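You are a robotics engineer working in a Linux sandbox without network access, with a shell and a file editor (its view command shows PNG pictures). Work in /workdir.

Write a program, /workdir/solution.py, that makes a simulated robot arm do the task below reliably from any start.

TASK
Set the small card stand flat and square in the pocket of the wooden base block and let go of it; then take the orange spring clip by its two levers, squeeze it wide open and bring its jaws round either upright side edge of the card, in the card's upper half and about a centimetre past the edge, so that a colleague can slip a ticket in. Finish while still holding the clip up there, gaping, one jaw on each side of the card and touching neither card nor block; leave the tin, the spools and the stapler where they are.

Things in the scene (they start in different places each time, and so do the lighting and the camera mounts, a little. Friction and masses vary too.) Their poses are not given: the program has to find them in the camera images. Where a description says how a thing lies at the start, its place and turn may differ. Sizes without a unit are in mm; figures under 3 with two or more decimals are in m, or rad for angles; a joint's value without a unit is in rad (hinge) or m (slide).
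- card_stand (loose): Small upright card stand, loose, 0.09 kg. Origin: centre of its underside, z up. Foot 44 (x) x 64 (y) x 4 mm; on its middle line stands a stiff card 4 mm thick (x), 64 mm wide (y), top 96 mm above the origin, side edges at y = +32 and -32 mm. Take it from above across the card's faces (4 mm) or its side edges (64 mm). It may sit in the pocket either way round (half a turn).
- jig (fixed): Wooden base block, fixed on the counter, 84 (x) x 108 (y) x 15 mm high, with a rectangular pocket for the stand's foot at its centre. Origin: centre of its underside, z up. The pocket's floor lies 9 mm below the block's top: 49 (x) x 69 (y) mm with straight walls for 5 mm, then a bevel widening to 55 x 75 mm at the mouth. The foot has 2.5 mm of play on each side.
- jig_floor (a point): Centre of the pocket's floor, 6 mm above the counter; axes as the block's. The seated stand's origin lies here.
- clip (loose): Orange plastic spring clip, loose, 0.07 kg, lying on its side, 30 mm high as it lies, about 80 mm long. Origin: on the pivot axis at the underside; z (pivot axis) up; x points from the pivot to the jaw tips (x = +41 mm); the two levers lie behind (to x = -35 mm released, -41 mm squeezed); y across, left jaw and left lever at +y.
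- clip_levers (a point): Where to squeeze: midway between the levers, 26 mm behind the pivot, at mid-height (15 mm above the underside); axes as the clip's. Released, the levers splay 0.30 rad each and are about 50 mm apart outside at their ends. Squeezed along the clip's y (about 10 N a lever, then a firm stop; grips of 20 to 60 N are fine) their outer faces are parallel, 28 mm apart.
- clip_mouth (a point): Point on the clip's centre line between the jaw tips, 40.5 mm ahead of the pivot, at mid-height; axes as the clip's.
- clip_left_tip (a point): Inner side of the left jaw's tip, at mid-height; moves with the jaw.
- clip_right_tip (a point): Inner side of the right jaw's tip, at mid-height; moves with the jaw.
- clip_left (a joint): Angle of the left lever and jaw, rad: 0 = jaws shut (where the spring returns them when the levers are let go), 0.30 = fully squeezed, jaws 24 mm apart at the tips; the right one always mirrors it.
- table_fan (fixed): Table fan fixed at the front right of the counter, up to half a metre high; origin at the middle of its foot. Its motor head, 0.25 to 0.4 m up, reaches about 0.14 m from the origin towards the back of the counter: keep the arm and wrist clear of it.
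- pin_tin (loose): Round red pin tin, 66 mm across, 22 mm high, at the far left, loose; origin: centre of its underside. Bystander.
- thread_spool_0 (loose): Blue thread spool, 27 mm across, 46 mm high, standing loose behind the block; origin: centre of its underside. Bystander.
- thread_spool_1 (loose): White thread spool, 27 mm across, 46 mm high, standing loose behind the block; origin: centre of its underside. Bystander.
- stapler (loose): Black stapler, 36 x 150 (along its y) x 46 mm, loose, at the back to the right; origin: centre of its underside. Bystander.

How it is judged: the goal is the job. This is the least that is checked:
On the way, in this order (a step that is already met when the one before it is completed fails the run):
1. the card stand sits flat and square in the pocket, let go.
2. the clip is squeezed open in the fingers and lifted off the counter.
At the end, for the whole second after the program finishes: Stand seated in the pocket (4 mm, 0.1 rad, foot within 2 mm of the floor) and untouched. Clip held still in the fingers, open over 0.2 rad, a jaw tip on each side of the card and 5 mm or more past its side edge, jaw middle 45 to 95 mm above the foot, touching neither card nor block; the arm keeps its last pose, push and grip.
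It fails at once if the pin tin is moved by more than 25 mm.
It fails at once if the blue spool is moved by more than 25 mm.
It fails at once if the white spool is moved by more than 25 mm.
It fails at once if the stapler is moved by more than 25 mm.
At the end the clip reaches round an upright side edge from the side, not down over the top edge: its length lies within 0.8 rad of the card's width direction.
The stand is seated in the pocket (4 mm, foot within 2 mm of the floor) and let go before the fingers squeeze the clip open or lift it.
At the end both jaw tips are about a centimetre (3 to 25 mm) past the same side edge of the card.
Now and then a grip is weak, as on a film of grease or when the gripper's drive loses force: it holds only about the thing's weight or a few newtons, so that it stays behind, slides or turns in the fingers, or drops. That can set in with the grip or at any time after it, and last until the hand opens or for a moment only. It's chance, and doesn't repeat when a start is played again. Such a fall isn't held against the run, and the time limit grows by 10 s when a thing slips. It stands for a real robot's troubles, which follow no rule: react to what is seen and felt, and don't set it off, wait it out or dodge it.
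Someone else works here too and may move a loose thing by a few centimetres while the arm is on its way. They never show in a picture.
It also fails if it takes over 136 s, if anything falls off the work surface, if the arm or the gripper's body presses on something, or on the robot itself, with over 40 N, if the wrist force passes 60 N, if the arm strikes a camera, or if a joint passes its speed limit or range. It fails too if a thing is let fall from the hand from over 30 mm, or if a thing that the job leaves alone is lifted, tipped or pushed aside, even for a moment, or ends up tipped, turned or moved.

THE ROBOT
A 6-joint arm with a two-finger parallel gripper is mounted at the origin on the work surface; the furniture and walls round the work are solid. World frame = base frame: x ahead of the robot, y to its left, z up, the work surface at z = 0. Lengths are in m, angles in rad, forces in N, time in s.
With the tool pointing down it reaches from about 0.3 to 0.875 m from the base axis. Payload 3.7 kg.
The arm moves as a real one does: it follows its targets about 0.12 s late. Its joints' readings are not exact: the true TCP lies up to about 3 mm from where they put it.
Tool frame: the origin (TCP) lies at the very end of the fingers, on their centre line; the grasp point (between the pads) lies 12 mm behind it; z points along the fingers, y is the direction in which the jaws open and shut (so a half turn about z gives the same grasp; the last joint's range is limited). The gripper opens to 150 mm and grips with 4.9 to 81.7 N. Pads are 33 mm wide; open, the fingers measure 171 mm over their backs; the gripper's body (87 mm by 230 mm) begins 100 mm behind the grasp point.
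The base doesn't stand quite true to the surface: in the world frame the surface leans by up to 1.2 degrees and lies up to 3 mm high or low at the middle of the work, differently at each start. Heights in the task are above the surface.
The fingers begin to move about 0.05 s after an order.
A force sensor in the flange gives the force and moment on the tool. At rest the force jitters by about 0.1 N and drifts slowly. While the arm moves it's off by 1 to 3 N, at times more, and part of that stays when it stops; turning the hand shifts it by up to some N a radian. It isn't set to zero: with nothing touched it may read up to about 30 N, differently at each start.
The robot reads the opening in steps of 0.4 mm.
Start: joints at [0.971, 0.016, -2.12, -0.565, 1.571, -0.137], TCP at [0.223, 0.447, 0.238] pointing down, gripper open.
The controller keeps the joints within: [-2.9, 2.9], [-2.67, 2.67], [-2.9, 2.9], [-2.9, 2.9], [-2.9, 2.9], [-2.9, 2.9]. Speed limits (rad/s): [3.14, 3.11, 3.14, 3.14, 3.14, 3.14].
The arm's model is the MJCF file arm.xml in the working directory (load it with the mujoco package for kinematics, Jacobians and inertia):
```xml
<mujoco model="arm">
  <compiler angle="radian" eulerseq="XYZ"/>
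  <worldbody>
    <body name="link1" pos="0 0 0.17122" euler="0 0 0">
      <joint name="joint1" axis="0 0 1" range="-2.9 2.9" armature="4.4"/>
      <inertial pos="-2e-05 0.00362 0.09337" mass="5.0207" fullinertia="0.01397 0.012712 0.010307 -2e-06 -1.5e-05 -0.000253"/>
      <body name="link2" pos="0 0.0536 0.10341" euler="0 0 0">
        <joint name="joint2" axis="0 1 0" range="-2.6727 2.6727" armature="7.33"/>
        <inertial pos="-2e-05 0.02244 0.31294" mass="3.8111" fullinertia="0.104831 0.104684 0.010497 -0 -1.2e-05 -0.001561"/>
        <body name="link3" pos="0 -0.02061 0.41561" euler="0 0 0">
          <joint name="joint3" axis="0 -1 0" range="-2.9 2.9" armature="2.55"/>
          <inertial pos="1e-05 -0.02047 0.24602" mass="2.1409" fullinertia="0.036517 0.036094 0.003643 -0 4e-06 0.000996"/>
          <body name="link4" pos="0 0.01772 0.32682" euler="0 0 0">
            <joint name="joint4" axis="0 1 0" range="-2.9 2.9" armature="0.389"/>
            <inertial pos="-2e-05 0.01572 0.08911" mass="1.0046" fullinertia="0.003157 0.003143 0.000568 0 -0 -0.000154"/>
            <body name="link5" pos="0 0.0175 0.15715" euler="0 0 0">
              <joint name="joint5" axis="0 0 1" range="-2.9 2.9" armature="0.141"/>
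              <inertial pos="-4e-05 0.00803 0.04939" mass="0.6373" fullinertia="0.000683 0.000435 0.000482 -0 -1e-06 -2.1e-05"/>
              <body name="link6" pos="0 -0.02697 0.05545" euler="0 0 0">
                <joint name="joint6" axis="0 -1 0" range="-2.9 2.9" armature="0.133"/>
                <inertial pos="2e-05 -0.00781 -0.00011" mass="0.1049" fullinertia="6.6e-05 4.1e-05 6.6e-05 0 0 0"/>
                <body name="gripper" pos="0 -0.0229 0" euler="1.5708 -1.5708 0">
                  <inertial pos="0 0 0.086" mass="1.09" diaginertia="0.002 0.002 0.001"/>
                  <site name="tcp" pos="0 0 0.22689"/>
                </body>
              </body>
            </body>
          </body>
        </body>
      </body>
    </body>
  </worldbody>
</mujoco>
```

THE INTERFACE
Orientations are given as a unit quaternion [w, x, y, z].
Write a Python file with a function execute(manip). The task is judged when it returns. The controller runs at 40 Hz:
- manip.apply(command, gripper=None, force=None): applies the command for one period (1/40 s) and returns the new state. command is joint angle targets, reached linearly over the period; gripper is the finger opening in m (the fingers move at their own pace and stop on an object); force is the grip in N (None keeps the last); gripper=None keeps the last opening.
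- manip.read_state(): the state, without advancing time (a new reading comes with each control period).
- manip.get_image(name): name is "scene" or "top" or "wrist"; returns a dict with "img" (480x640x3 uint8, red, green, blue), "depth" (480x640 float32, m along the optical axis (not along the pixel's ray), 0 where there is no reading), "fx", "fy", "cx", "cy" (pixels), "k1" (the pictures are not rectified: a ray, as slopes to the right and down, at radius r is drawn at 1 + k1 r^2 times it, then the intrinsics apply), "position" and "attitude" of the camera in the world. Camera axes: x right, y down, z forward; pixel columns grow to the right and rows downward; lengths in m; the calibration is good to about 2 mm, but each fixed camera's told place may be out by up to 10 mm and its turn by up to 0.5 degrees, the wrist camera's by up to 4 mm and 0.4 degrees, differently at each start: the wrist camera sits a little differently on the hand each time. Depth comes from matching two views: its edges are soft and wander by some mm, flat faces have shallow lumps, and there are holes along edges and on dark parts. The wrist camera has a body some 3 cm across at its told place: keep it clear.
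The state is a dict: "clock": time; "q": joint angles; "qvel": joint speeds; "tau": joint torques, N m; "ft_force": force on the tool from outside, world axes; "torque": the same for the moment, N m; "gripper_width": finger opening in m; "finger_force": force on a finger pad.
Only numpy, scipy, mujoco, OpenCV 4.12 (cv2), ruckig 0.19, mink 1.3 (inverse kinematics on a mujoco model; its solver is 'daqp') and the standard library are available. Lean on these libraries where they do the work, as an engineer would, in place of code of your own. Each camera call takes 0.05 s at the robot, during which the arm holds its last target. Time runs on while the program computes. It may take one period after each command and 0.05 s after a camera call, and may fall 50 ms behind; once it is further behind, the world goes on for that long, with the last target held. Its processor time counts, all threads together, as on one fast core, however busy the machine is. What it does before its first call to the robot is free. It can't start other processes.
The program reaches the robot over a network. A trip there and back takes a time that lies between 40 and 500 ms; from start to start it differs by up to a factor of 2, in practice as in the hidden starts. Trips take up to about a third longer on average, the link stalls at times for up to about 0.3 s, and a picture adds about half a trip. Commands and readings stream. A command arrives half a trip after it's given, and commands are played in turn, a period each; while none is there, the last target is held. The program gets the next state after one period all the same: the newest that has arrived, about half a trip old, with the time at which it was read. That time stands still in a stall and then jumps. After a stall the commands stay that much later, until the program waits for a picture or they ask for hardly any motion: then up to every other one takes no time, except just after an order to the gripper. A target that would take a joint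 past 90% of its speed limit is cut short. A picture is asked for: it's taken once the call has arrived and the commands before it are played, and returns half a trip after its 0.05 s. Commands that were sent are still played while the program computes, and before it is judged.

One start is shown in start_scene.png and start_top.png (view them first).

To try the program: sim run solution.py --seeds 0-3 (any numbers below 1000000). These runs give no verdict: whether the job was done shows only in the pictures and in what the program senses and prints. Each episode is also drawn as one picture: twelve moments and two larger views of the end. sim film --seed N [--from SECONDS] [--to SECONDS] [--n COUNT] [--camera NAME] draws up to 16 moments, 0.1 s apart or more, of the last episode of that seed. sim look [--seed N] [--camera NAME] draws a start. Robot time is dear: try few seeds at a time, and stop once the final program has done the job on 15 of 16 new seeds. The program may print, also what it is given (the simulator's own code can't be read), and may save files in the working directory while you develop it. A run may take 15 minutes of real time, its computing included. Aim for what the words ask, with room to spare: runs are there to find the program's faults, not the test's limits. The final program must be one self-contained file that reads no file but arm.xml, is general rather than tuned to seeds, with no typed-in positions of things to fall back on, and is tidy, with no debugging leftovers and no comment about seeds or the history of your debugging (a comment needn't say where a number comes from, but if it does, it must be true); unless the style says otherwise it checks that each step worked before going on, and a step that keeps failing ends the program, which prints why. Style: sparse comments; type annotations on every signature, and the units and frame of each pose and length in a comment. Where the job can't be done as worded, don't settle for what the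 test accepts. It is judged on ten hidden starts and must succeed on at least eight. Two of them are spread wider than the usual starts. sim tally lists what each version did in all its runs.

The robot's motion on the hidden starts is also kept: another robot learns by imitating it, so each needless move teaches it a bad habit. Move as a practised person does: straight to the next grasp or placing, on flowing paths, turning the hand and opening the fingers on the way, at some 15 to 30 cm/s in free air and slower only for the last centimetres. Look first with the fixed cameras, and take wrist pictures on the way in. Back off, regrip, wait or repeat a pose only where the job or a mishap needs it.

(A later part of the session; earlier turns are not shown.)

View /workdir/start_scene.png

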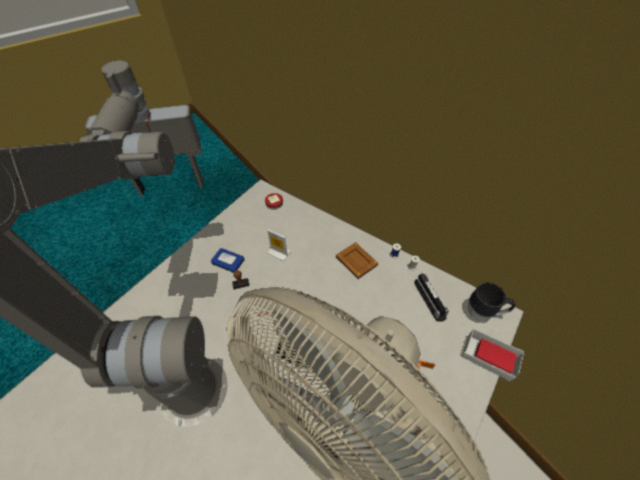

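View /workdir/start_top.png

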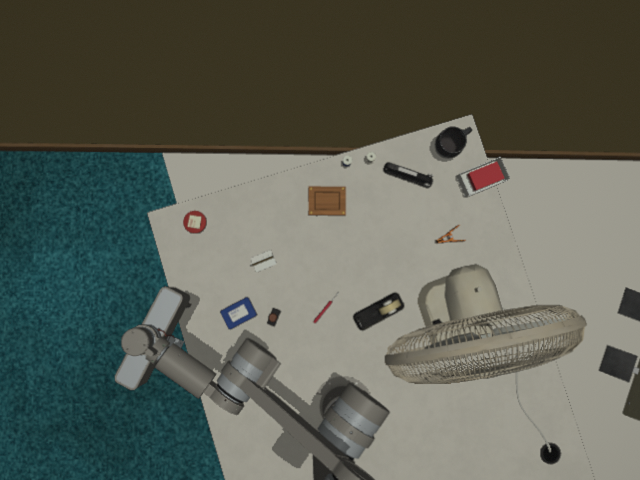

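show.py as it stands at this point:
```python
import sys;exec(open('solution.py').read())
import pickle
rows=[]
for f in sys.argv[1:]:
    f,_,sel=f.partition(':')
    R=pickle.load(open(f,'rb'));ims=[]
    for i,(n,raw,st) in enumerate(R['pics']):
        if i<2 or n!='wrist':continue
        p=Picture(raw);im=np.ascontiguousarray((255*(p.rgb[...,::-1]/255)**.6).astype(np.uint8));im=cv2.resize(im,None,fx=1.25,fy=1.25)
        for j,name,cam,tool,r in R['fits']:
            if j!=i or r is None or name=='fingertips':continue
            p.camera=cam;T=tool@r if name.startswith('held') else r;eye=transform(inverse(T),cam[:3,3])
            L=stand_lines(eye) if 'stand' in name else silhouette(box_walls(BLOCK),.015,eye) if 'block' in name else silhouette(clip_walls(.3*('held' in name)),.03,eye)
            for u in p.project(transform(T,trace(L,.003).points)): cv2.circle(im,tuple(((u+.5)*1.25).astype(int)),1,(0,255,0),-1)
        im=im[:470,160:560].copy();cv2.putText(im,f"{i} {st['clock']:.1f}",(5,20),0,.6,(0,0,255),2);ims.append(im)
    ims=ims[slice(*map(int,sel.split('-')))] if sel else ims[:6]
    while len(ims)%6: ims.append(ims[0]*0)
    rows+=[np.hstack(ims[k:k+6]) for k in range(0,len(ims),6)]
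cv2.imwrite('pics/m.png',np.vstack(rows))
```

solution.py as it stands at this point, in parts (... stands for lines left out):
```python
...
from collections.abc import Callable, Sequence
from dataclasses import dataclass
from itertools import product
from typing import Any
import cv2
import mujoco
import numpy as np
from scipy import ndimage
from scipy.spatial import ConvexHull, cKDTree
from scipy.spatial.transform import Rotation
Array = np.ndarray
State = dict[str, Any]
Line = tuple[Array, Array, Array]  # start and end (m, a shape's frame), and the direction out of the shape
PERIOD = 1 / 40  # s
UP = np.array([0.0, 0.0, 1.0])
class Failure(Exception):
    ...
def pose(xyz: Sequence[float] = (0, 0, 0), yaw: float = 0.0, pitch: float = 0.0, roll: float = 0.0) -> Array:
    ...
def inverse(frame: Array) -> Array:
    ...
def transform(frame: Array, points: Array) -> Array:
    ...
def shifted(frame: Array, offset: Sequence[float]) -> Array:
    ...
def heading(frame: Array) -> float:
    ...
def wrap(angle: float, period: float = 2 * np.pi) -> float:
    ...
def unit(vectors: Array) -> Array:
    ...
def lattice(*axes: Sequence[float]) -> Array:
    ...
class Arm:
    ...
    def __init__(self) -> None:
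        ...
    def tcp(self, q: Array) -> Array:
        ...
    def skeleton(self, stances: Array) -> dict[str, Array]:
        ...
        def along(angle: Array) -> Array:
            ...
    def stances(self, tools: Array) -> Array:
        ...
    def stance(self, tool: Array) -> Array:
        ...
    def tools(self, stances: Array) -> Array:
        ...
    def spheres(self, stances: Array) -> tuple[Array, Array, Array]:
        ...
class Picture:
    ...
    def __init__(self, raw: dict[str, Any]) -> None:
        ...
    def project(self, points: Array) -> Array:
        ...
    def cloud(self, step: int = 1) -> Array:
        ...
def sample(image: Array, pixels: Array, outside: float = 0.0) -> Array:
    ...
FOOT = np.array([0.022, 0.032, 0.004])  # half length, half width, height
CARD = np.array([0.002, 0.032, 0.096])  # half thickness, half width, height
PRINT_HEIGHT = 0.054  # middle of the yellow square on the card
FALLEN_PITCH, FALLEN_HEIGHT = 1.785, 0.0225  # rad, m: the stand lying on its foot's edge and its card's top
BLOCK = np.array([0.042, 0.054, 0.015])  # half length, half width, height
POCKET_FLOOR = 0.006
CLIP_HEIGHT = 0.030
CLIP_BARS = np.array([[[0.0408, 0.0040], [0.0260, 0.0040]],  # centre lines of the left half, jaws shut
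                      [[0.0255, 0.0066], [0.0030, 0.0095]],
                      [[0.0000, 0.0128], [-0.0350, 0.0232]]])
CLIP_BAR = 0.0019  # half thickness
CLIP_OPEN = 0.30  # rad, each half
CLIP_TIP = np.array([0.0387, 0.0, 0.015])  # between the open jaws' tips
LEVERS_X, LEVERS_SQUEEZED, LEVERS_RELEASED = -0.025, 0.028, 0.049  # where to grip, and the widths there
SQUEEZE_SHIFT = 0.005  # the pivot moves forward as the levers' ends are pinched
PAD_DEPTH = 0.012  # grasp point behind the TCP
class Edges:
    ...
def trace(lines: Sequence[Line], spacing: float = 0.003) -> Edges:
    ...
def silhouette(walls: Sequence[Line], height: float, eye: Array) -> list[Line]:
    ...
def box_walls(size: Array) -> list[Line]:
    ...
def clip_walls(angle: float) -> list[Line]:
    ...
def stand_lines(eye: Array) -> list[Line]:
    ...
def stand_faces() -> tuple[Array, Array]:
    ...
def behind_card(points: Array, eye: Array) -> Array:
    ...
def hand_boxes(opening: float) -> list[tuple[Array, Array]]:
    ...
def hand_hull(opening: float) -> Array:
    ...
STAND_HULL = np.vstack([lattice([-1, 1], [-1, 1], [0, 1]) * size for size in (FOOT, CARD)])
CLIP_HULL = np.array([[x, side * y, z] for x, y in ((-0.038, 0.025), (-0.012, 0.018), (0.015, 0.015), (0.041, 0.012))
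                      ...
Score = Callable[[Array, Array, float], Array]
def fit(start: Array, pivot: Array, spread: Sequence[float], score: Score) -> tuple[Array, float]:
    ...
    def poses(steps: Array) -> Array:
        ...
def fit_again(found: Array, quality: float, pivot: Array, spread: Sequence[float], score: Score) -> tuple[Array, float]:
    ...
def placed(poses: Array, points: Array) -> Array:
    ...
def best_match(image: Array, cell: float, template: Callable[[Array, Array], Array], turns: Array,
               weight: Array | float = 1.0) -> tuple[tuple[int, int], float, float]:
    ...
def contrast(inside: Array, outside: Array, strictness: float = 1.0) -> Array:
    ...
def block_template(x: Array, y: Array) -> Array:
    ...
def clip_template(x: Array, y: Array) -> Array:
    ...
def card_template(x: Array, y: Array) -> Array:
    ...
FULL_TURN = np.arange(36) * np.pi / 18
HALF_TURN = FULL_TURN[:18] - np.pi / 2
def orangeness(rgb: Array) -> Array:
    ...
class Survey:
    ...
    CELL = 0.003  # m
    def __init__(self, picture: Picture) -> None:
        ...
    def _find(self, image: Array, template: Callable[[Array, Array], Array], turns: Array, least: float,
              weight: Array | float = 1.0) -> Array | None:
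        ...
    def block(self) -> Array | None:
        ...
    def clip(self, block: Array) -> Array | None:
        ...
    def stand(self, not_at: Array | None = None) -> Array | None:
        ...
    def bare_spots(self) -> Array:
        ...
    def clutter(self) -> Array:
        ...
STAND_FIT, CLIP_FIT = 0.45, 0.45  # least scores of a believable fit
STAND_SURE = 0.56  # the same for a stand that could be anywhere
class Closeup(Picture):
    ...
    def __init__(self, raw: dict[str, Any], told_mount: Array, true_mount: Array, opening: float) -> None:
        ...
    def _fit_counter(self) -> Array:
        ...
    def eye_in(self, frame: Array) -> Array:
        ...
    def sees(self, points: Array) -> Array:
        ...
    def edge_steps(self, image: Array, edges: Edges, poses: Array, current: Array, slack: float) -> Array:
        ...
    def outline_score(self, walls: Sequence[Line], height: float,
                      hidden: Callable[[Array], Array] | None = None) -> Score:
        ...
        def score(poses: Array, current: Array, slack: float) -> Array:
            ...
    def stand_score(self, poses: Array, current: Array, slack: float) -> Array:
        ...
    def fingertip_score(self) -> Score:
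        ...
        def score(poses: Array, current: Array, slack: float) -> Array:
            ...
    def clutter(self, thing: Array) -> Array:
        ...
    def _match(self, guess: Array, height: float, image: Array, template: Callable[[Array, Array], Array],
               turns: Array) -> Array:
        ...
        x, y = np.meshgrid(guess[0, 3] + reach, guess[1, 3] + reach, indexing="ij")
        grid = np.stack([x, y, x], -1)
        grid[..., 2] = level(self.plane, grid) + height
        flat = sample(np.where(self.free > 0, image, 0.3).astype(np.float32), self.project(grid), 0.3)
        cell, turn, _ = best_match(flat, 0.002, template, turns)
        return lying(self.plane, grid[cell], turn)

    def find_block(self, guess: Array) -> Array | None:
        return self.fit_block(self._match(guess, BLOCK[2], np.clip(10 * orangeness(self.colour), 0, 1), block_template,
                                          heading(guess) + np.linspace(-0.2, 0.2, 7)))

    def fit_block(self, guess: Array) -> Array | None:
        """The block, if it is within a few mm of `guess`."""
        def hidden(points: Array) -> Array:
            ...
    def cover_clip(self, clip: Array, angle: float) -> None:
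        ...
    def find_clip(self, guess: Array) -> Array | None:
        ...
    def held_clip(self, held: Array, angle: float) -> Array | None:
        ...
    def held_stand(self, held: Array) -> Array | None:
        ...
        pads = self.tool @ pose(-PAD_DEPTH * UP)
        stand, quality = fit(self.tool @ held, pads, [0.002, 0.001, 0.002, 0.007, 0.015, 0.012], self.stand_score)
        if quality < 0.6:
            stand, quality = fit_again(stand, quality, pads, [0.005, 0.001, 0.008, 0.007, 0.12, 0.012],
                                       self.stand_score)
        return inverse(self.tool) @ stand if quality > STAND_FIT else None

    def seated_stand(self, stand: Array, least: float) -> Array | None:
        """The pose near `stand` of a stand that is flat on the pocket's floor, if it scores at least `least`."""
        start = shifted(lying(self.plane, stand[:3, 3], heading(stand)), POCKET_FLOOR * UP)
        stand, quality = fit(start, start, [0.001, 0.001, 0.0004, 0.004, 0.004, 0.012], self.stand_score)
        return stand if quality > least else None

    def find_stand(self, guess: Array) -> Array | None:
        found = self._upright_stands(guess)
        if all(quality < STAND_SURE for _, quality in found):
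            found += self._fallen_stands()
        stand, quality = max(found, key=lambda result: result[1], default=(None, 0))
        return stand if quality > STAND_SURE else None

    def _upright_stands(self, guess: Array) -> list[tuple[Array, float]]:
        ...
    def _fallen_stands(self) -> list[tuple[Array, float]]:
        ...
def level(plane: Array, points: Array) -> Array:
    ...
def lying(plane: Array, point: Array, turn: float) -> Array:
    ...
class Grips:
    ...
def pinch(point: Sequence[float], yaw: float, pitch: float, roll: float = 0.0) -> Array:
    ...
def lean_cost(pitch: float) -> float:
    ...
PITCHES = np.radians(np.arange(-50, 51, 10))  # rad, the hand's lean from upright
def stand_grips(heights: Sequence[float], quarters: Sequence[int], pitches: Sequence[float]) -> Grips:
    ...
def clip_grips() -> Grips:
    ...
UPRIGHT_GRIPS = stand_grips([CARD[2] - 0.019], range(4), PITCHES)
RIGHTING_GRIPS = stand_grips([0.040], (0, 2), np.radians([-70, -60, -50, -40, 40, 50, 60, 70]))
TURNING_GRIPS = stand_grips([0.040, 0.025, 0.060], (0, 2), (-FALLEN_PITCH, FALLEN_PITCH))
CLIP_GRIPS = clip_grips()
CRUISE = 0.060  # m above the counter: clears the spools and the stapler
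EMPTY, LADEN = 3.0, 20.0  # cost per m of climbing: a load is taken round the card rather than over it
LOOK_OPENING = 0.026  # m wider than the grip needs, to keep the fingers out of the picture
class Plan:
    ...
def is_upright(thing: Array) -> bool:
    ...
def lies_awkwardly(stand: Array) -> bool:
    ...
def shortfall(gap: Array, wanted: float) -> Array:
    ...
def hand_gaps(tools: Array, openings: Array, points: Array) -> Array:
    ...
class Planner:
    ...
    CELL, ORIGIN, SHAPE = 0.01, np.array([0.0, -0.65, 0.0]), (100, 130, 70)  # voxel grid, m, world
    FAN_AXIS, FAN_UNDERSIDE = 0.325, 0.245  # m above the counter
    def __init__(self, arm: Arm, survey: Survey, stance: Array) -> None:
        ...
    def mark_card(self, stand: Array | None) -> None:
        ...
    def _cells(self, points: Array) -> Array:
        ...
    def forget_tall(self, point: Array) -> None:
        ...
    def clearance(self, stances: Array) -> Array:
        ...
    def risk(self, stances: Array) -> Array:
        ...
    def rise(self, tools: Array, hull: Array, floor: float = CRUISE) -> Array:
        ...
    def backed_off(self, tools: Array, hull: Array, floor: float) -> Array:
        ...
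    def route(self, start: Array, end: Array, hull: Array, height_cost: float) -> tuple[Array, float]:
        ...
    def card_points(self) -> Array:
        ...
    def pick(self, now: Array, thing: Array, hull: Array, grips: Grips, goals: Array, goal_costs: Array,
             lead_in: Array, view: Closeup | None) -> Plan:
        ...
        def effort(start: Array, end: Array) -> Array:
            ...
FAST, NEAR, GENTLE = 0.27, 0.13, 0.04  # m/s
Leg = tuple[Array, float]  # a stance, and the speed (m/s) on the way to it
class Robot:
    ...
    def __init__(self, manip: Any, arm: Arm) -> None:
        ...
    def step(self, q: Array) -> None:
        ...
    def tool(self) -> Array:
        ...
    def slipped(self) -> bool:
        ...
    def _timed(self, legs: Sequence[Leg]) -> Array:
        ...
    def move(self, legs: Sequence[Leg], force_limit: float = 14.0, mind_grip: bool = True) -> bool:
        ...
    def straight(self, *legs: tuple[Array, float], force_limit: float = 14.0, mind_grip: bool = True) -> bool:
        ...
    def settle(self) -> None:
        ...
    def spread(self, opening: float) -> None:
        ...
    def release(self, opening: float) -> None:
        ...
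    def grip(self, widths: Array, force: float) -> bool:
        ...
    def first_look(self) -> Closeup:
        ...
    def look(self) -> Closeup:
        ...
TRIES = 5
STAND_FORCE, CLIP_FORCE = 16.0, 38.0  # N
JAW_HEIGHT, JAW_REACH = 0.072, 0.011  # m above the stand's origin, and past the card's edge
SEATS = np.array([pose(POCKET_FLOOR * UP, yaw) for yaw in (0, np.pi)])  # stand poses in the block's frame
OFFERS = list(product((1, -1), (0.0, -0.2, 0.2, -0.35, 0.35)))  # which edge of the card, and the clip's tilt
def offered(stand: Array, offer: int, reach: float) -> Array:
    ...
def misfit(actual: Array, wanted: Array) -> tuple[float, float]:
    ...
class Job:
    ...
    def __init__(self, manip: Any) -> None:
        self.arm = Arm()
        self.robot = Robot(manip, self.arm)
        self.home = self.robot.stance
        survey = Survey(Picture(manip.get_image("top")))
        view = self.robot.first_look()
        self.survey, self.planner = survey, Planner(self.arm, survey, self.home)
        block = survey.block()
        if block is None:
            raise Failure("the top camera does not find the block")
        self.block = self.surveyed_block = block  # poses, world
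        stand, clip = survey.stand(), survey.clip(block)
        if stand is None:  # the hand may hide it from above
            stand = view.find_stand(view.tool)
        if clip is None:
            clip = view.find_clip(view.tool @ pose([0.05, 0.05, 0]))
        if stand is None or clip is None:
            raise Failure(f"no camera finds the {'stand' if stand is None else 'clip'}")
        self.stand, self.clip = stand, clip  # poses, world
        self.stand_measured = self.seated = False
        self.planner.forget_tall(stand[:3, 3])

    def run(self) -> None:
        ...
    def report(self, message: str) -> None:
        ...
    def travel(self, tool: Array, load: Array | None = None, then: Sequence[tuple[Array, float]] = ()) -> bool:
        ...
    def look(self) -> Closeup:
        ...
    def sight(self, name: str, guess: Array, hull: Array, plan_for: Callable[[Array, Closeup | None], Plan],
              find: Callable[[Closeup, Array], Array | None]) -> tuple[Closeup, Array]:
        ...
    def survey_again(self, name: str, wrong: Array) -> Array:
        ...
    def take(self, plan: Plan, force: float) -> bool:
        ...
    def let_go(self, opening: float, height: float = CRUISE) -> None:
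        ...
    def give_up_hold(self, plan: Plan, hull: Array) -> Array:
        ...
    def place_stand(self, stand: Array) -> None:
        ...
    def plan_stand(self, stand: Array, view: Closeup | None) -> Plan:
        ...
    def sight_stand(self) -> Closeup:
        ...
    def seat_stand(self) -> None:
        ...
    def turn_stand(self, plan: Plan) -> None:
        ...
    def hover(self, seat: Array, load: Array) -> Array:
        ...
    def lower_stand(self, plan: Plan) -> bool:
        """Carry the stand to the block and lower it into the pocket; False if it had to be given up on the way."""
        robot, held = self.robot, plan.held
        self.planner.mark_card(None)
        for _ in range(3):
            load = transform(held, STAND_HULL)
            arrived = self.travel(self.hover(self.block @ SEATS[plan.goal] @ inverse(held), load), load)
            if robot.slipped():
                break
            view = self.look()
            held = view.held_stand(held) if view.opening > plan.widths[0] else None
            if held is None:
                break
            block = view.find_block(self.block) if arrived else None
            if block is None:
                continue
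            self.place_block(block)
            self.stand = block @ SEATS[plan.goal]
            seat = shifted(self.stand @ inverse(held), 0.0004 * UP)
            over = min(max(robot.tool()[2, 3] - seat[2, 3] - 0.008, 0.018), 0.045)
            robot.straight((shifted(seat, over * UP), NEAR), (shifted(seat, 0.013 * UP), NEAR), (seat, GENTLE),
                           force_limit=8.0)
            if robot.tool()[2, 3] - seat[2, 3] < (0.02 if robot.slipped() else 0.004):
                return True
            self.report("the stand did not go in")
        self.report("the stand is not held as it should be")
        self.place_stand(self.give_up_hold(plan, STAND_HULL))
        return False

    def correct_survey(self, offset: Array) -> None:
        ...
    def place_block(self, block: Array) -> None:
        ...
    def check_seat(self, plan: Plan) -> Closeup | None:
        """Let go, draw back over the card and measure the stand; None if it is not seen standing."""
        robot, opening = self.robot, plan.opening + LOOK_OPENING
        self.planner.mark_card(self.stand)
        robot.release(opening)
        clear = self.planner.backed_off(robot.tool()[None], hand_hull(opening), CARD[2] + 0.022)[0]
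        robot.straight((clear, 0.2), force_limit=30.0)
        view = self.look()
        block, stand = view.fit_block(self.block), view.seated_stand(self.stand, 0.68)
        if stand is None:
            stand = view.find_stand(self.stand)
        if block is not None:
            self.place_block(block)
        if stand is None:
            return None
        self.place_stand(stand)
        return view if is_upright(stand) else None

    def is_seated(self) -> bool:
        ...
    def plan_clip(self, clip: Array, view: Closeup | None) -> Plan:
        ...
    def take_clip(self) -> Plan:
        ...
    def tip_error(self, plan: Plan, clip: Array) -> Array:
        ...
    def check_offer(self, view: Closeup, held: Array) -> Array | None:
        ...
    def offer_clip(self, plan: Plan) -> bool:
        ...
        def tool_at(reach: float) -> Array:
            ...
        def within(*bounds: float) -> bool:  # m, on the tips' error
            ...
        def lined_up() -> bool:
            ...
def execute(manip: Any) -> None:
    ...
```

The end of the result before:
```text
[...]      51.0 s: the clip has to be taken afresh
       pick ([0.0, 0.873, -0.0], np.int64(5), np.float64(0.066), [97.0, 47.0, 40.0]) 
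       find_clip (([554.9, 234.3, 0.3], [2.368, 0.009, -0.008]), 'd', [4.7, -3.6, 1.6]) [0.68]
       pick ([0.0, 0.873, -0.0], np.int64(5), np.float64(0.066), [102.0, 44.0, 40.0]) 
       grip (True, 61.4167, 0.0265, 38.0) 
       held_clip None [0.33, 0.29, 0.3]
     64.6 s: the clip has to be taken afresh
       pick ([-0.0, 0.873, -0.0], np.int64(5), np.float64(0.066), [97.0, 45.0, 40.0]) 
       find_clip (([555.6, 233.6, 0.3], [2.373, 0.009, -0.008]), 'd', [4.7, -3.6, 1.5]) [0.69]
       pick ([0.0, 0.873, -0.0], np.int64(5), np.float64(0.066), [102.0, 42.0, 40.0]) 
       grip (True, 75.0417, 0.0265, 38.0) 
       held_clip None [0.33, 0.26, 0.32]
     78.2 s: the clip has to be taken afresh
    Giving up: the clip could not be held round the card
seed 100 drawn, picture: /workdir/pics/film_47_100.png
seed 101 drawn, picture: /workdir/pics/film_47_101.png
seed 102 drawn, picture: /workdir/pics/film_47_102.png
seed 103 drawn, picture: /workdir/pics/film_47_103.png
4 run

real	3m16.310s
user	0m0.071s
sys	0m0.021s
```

```bash
cd /workdir && python show.py data/r_1799219564.752.pkl
```

View /workdir/pics/m.png

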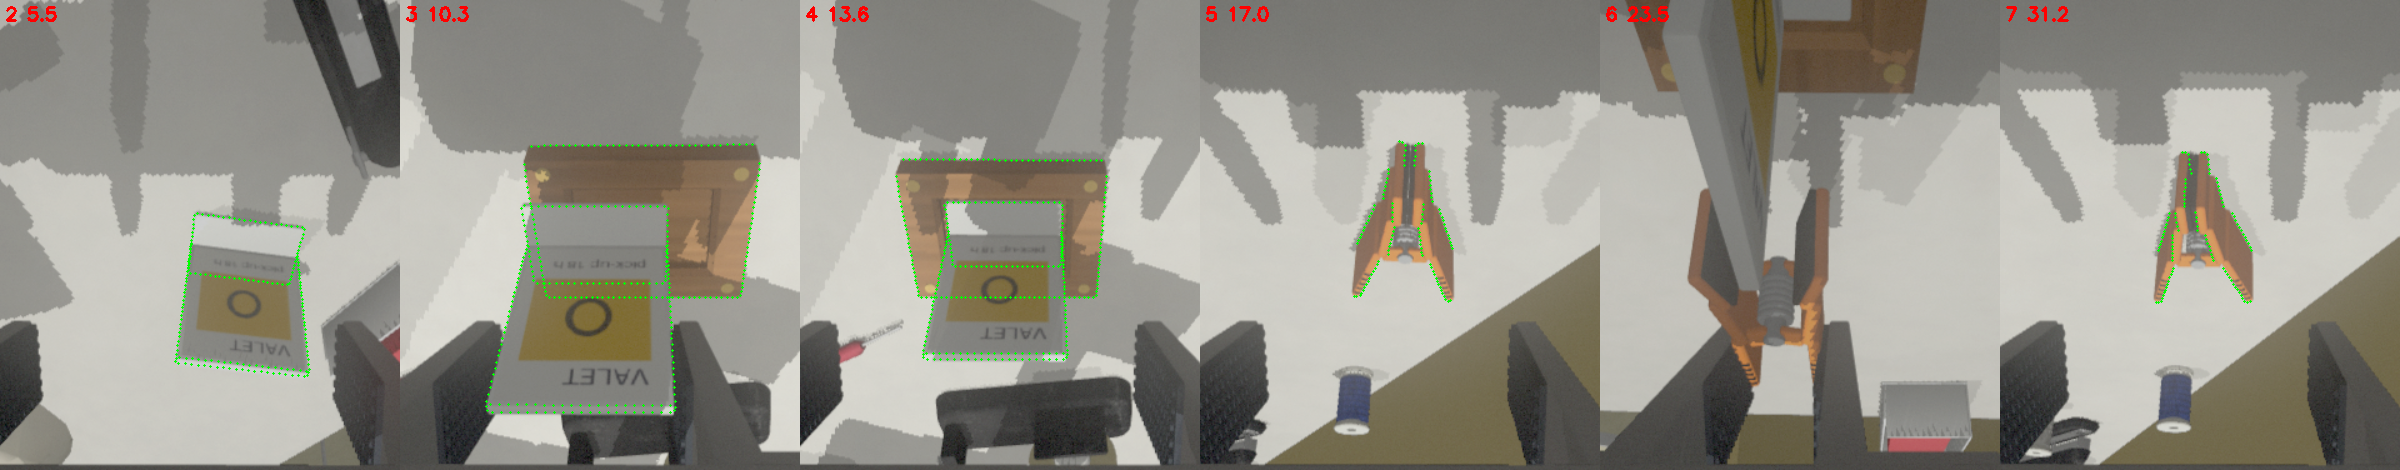

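```bash
cd /workdir && cat > t20.py <<'EOF'
exec(open('solution.py').read())
import pickle,glob
out=[]
for f in sorted(glob.glob('data/r_*.pkl')):
    try: R=pickle.load(open(f,'rb'))
    except Exception as e: print(f,e);continue
    lastclip=laststand=lastblock=None;k=0
    for j,name,cam,tool,r in R['fits']:
        if name=='find_clip' and r is not None: lastclip=r;k=0
        if name in('seated_stand','find_stand') and r is not None: laststand=r
        if name in('fit_block','find_block') and r is not None: lastblock=r
        if name=='held_clip':
            k+=1
            out.append(dict(f=f,j=j,raw=R['pics'][j][1],w=R['pics'][j][2]['gripper_width'],cam=cam,tool=tool,r=r,stand=laststand,block=lastblock,k=k))
            e=transform(inverse(tool@r),cam[:3,3]).round(3) if r is not None else None
            print(len(out)-1,f[-12:],j,k,e)
pickle.dump(out,open('data/held.pk','wb'))
o=[o for o in out if '9564.752' in o['f']][0]
cv2.imwrite('pics/m.png',cv2.resize((255*(o['raw']['img'][...,::-1]/255)**.6).astype(np.uint8),None,fx=2,fy=2))
EOF
python t20.py
```

View /workdir/pics/m.png

```text
0 6856.462.pkl 6 1 [ 0.027 -0.021  0.212]
1 6856.462.pkl 7 2 [ 0.021 -0.021  0.213]
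2 6856.479.pkl 6 1 [ 0.023 -0.023  0.211]
3 6856.479.pkl 7 2 [ 0.027 -0.023  0.211]
4 6856.715.pkl 6 1 [ 0.092 -0.022  0.181]
5 6856.715.pkl 7 2 [ 0.09  -0.022  0.181]
6 6856.779.pkl 6 1 None
7 6856.779.pkl 8 1 None
8 6856.779.pkl 10 1 None
9 6856.779.pkl 12 1 None
10 6856.779.pkl 14 1 None
11 7145.584.pkl 8 1 [ 0.065 -0.08   0.194]
12 7145.584.pkl 9 2 [ 0.072 -0.084  0.19 ]
13 7146.192.pkl 6 1 [ 0.059 -0.001  0.202]
14 7146.192.pkl 7 2 [ 0.061 -0.     0.202]
15 7146.332.pkl 6 1 [ 0.023 -0.021  0.212]
16 7146.332.pkl 7 2 [ 0.027 -0.024  0.212]
17 7146.405.pkl 6 1 [ 0.089 -0.02   0.187]
18 7146.405.pkl 7 2 [ 0.091 -0.019  0.184]
19 7199.531.pkl 6 1 [ 0.089 -0.02   0.183]
20 7199.531.pkl 7 2 [ 0.093 -0.02   0.18 ]
21 7201.182.pkl 6 1 [-0.014 -0.022  0.219]
22 7201.182.pkl 7 2 [-0.009 -0.025  0.219]
23 7205.181.pkl 6 1 [-0.018 -0.025  0.221]
24 7205.181.pkl 7 2 [-0.017 -0.024  0.221]
25 7225.760.pkl 6 1 [ 0.125 -0.02   0.161]
26 7225.760.pkl 7 2 [ 0.125 -0.02   0.16 ]
27 7725.675.pkl 7 1 [ 0.125 -0.02   0.161]
28 7725.675.pkl 8 2 [ 0.132 -0.018  0.155]
29 8009.928.pkl 7 1 [ 0.025 -0.023  0.211]
30 8009.928.pkl 8 2 [ 0.017 -0.023  0.212]
31 8010.576.pkl 9 1 [ 0.12  -0.019  0.16 ]
32 8010.576.pkl 10 2 [ 0.122 -0.018  0.156]
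33 8145.452.pkl 6 1 [-0.095 -0.022  0.223]
34 8145.452.pkl 9 1 [-0.094 -0.024  0.223]
35 8145.452.pkl 10 2 [-0.093 -0.025  0.223]
36 8145.493.pkl 6 1 [-0.016 -0.022  0.221]
37 8145.493.pkl 9 1 [-0.014 -0.021  0.221]
38 8145.493.pkl 10 2 [-0.    -0.022  0.222]
39 8381.563.pkl 6 1 [ 0.034 -0.024  0.212]
40 8381.563.pkl 7 2 [ 0.025 -0.024  0.209]
41 8381.563.pkl 8 3 [ 0.029 -0.022  0.214]
42 8477.280.pkl 7 1 [ 0.022 -0.022  0.211]
43 8477.280.pkl 8 2 [ 0.025 -0.023  0.211]
44 8477.355.pkl 7 1 [ 0.028 -0.023  0.213]
45 8477.355.pkl 8 2 [ 0.021 -0.022  0.214]
46 9342.650.pkl 9 1 [ 0.027 -0.022  0.214]
47 9342.650.pkl 10 2 [ 0.024 -0.021  0.215]
48 9564.752.pkl 6 1 None
49 9564.752.pkl 8 1 None
50 9564.752.pkl 10 1 None
51 9564.752.pkl 12 1 None
52 9564.752.pkl 14 1 None
53 9564.805.pkl 6 1 [-0.094 -0.029  0.222]
54 9564.805.pkl 7 2 [-0.09  -0.03   0.224]
55 9564.810.pkl 6 1 [ 0.03  -0.022  0.215]
56 9564.810.pkl 7 2 [ 0.027 -0.023  0.215]
57 9564.837.pkl 6 1 [-0.018 -0.021  0.223]
58 9564.837.pkl 7 2 [-0.018 -0.024  0.223]
```

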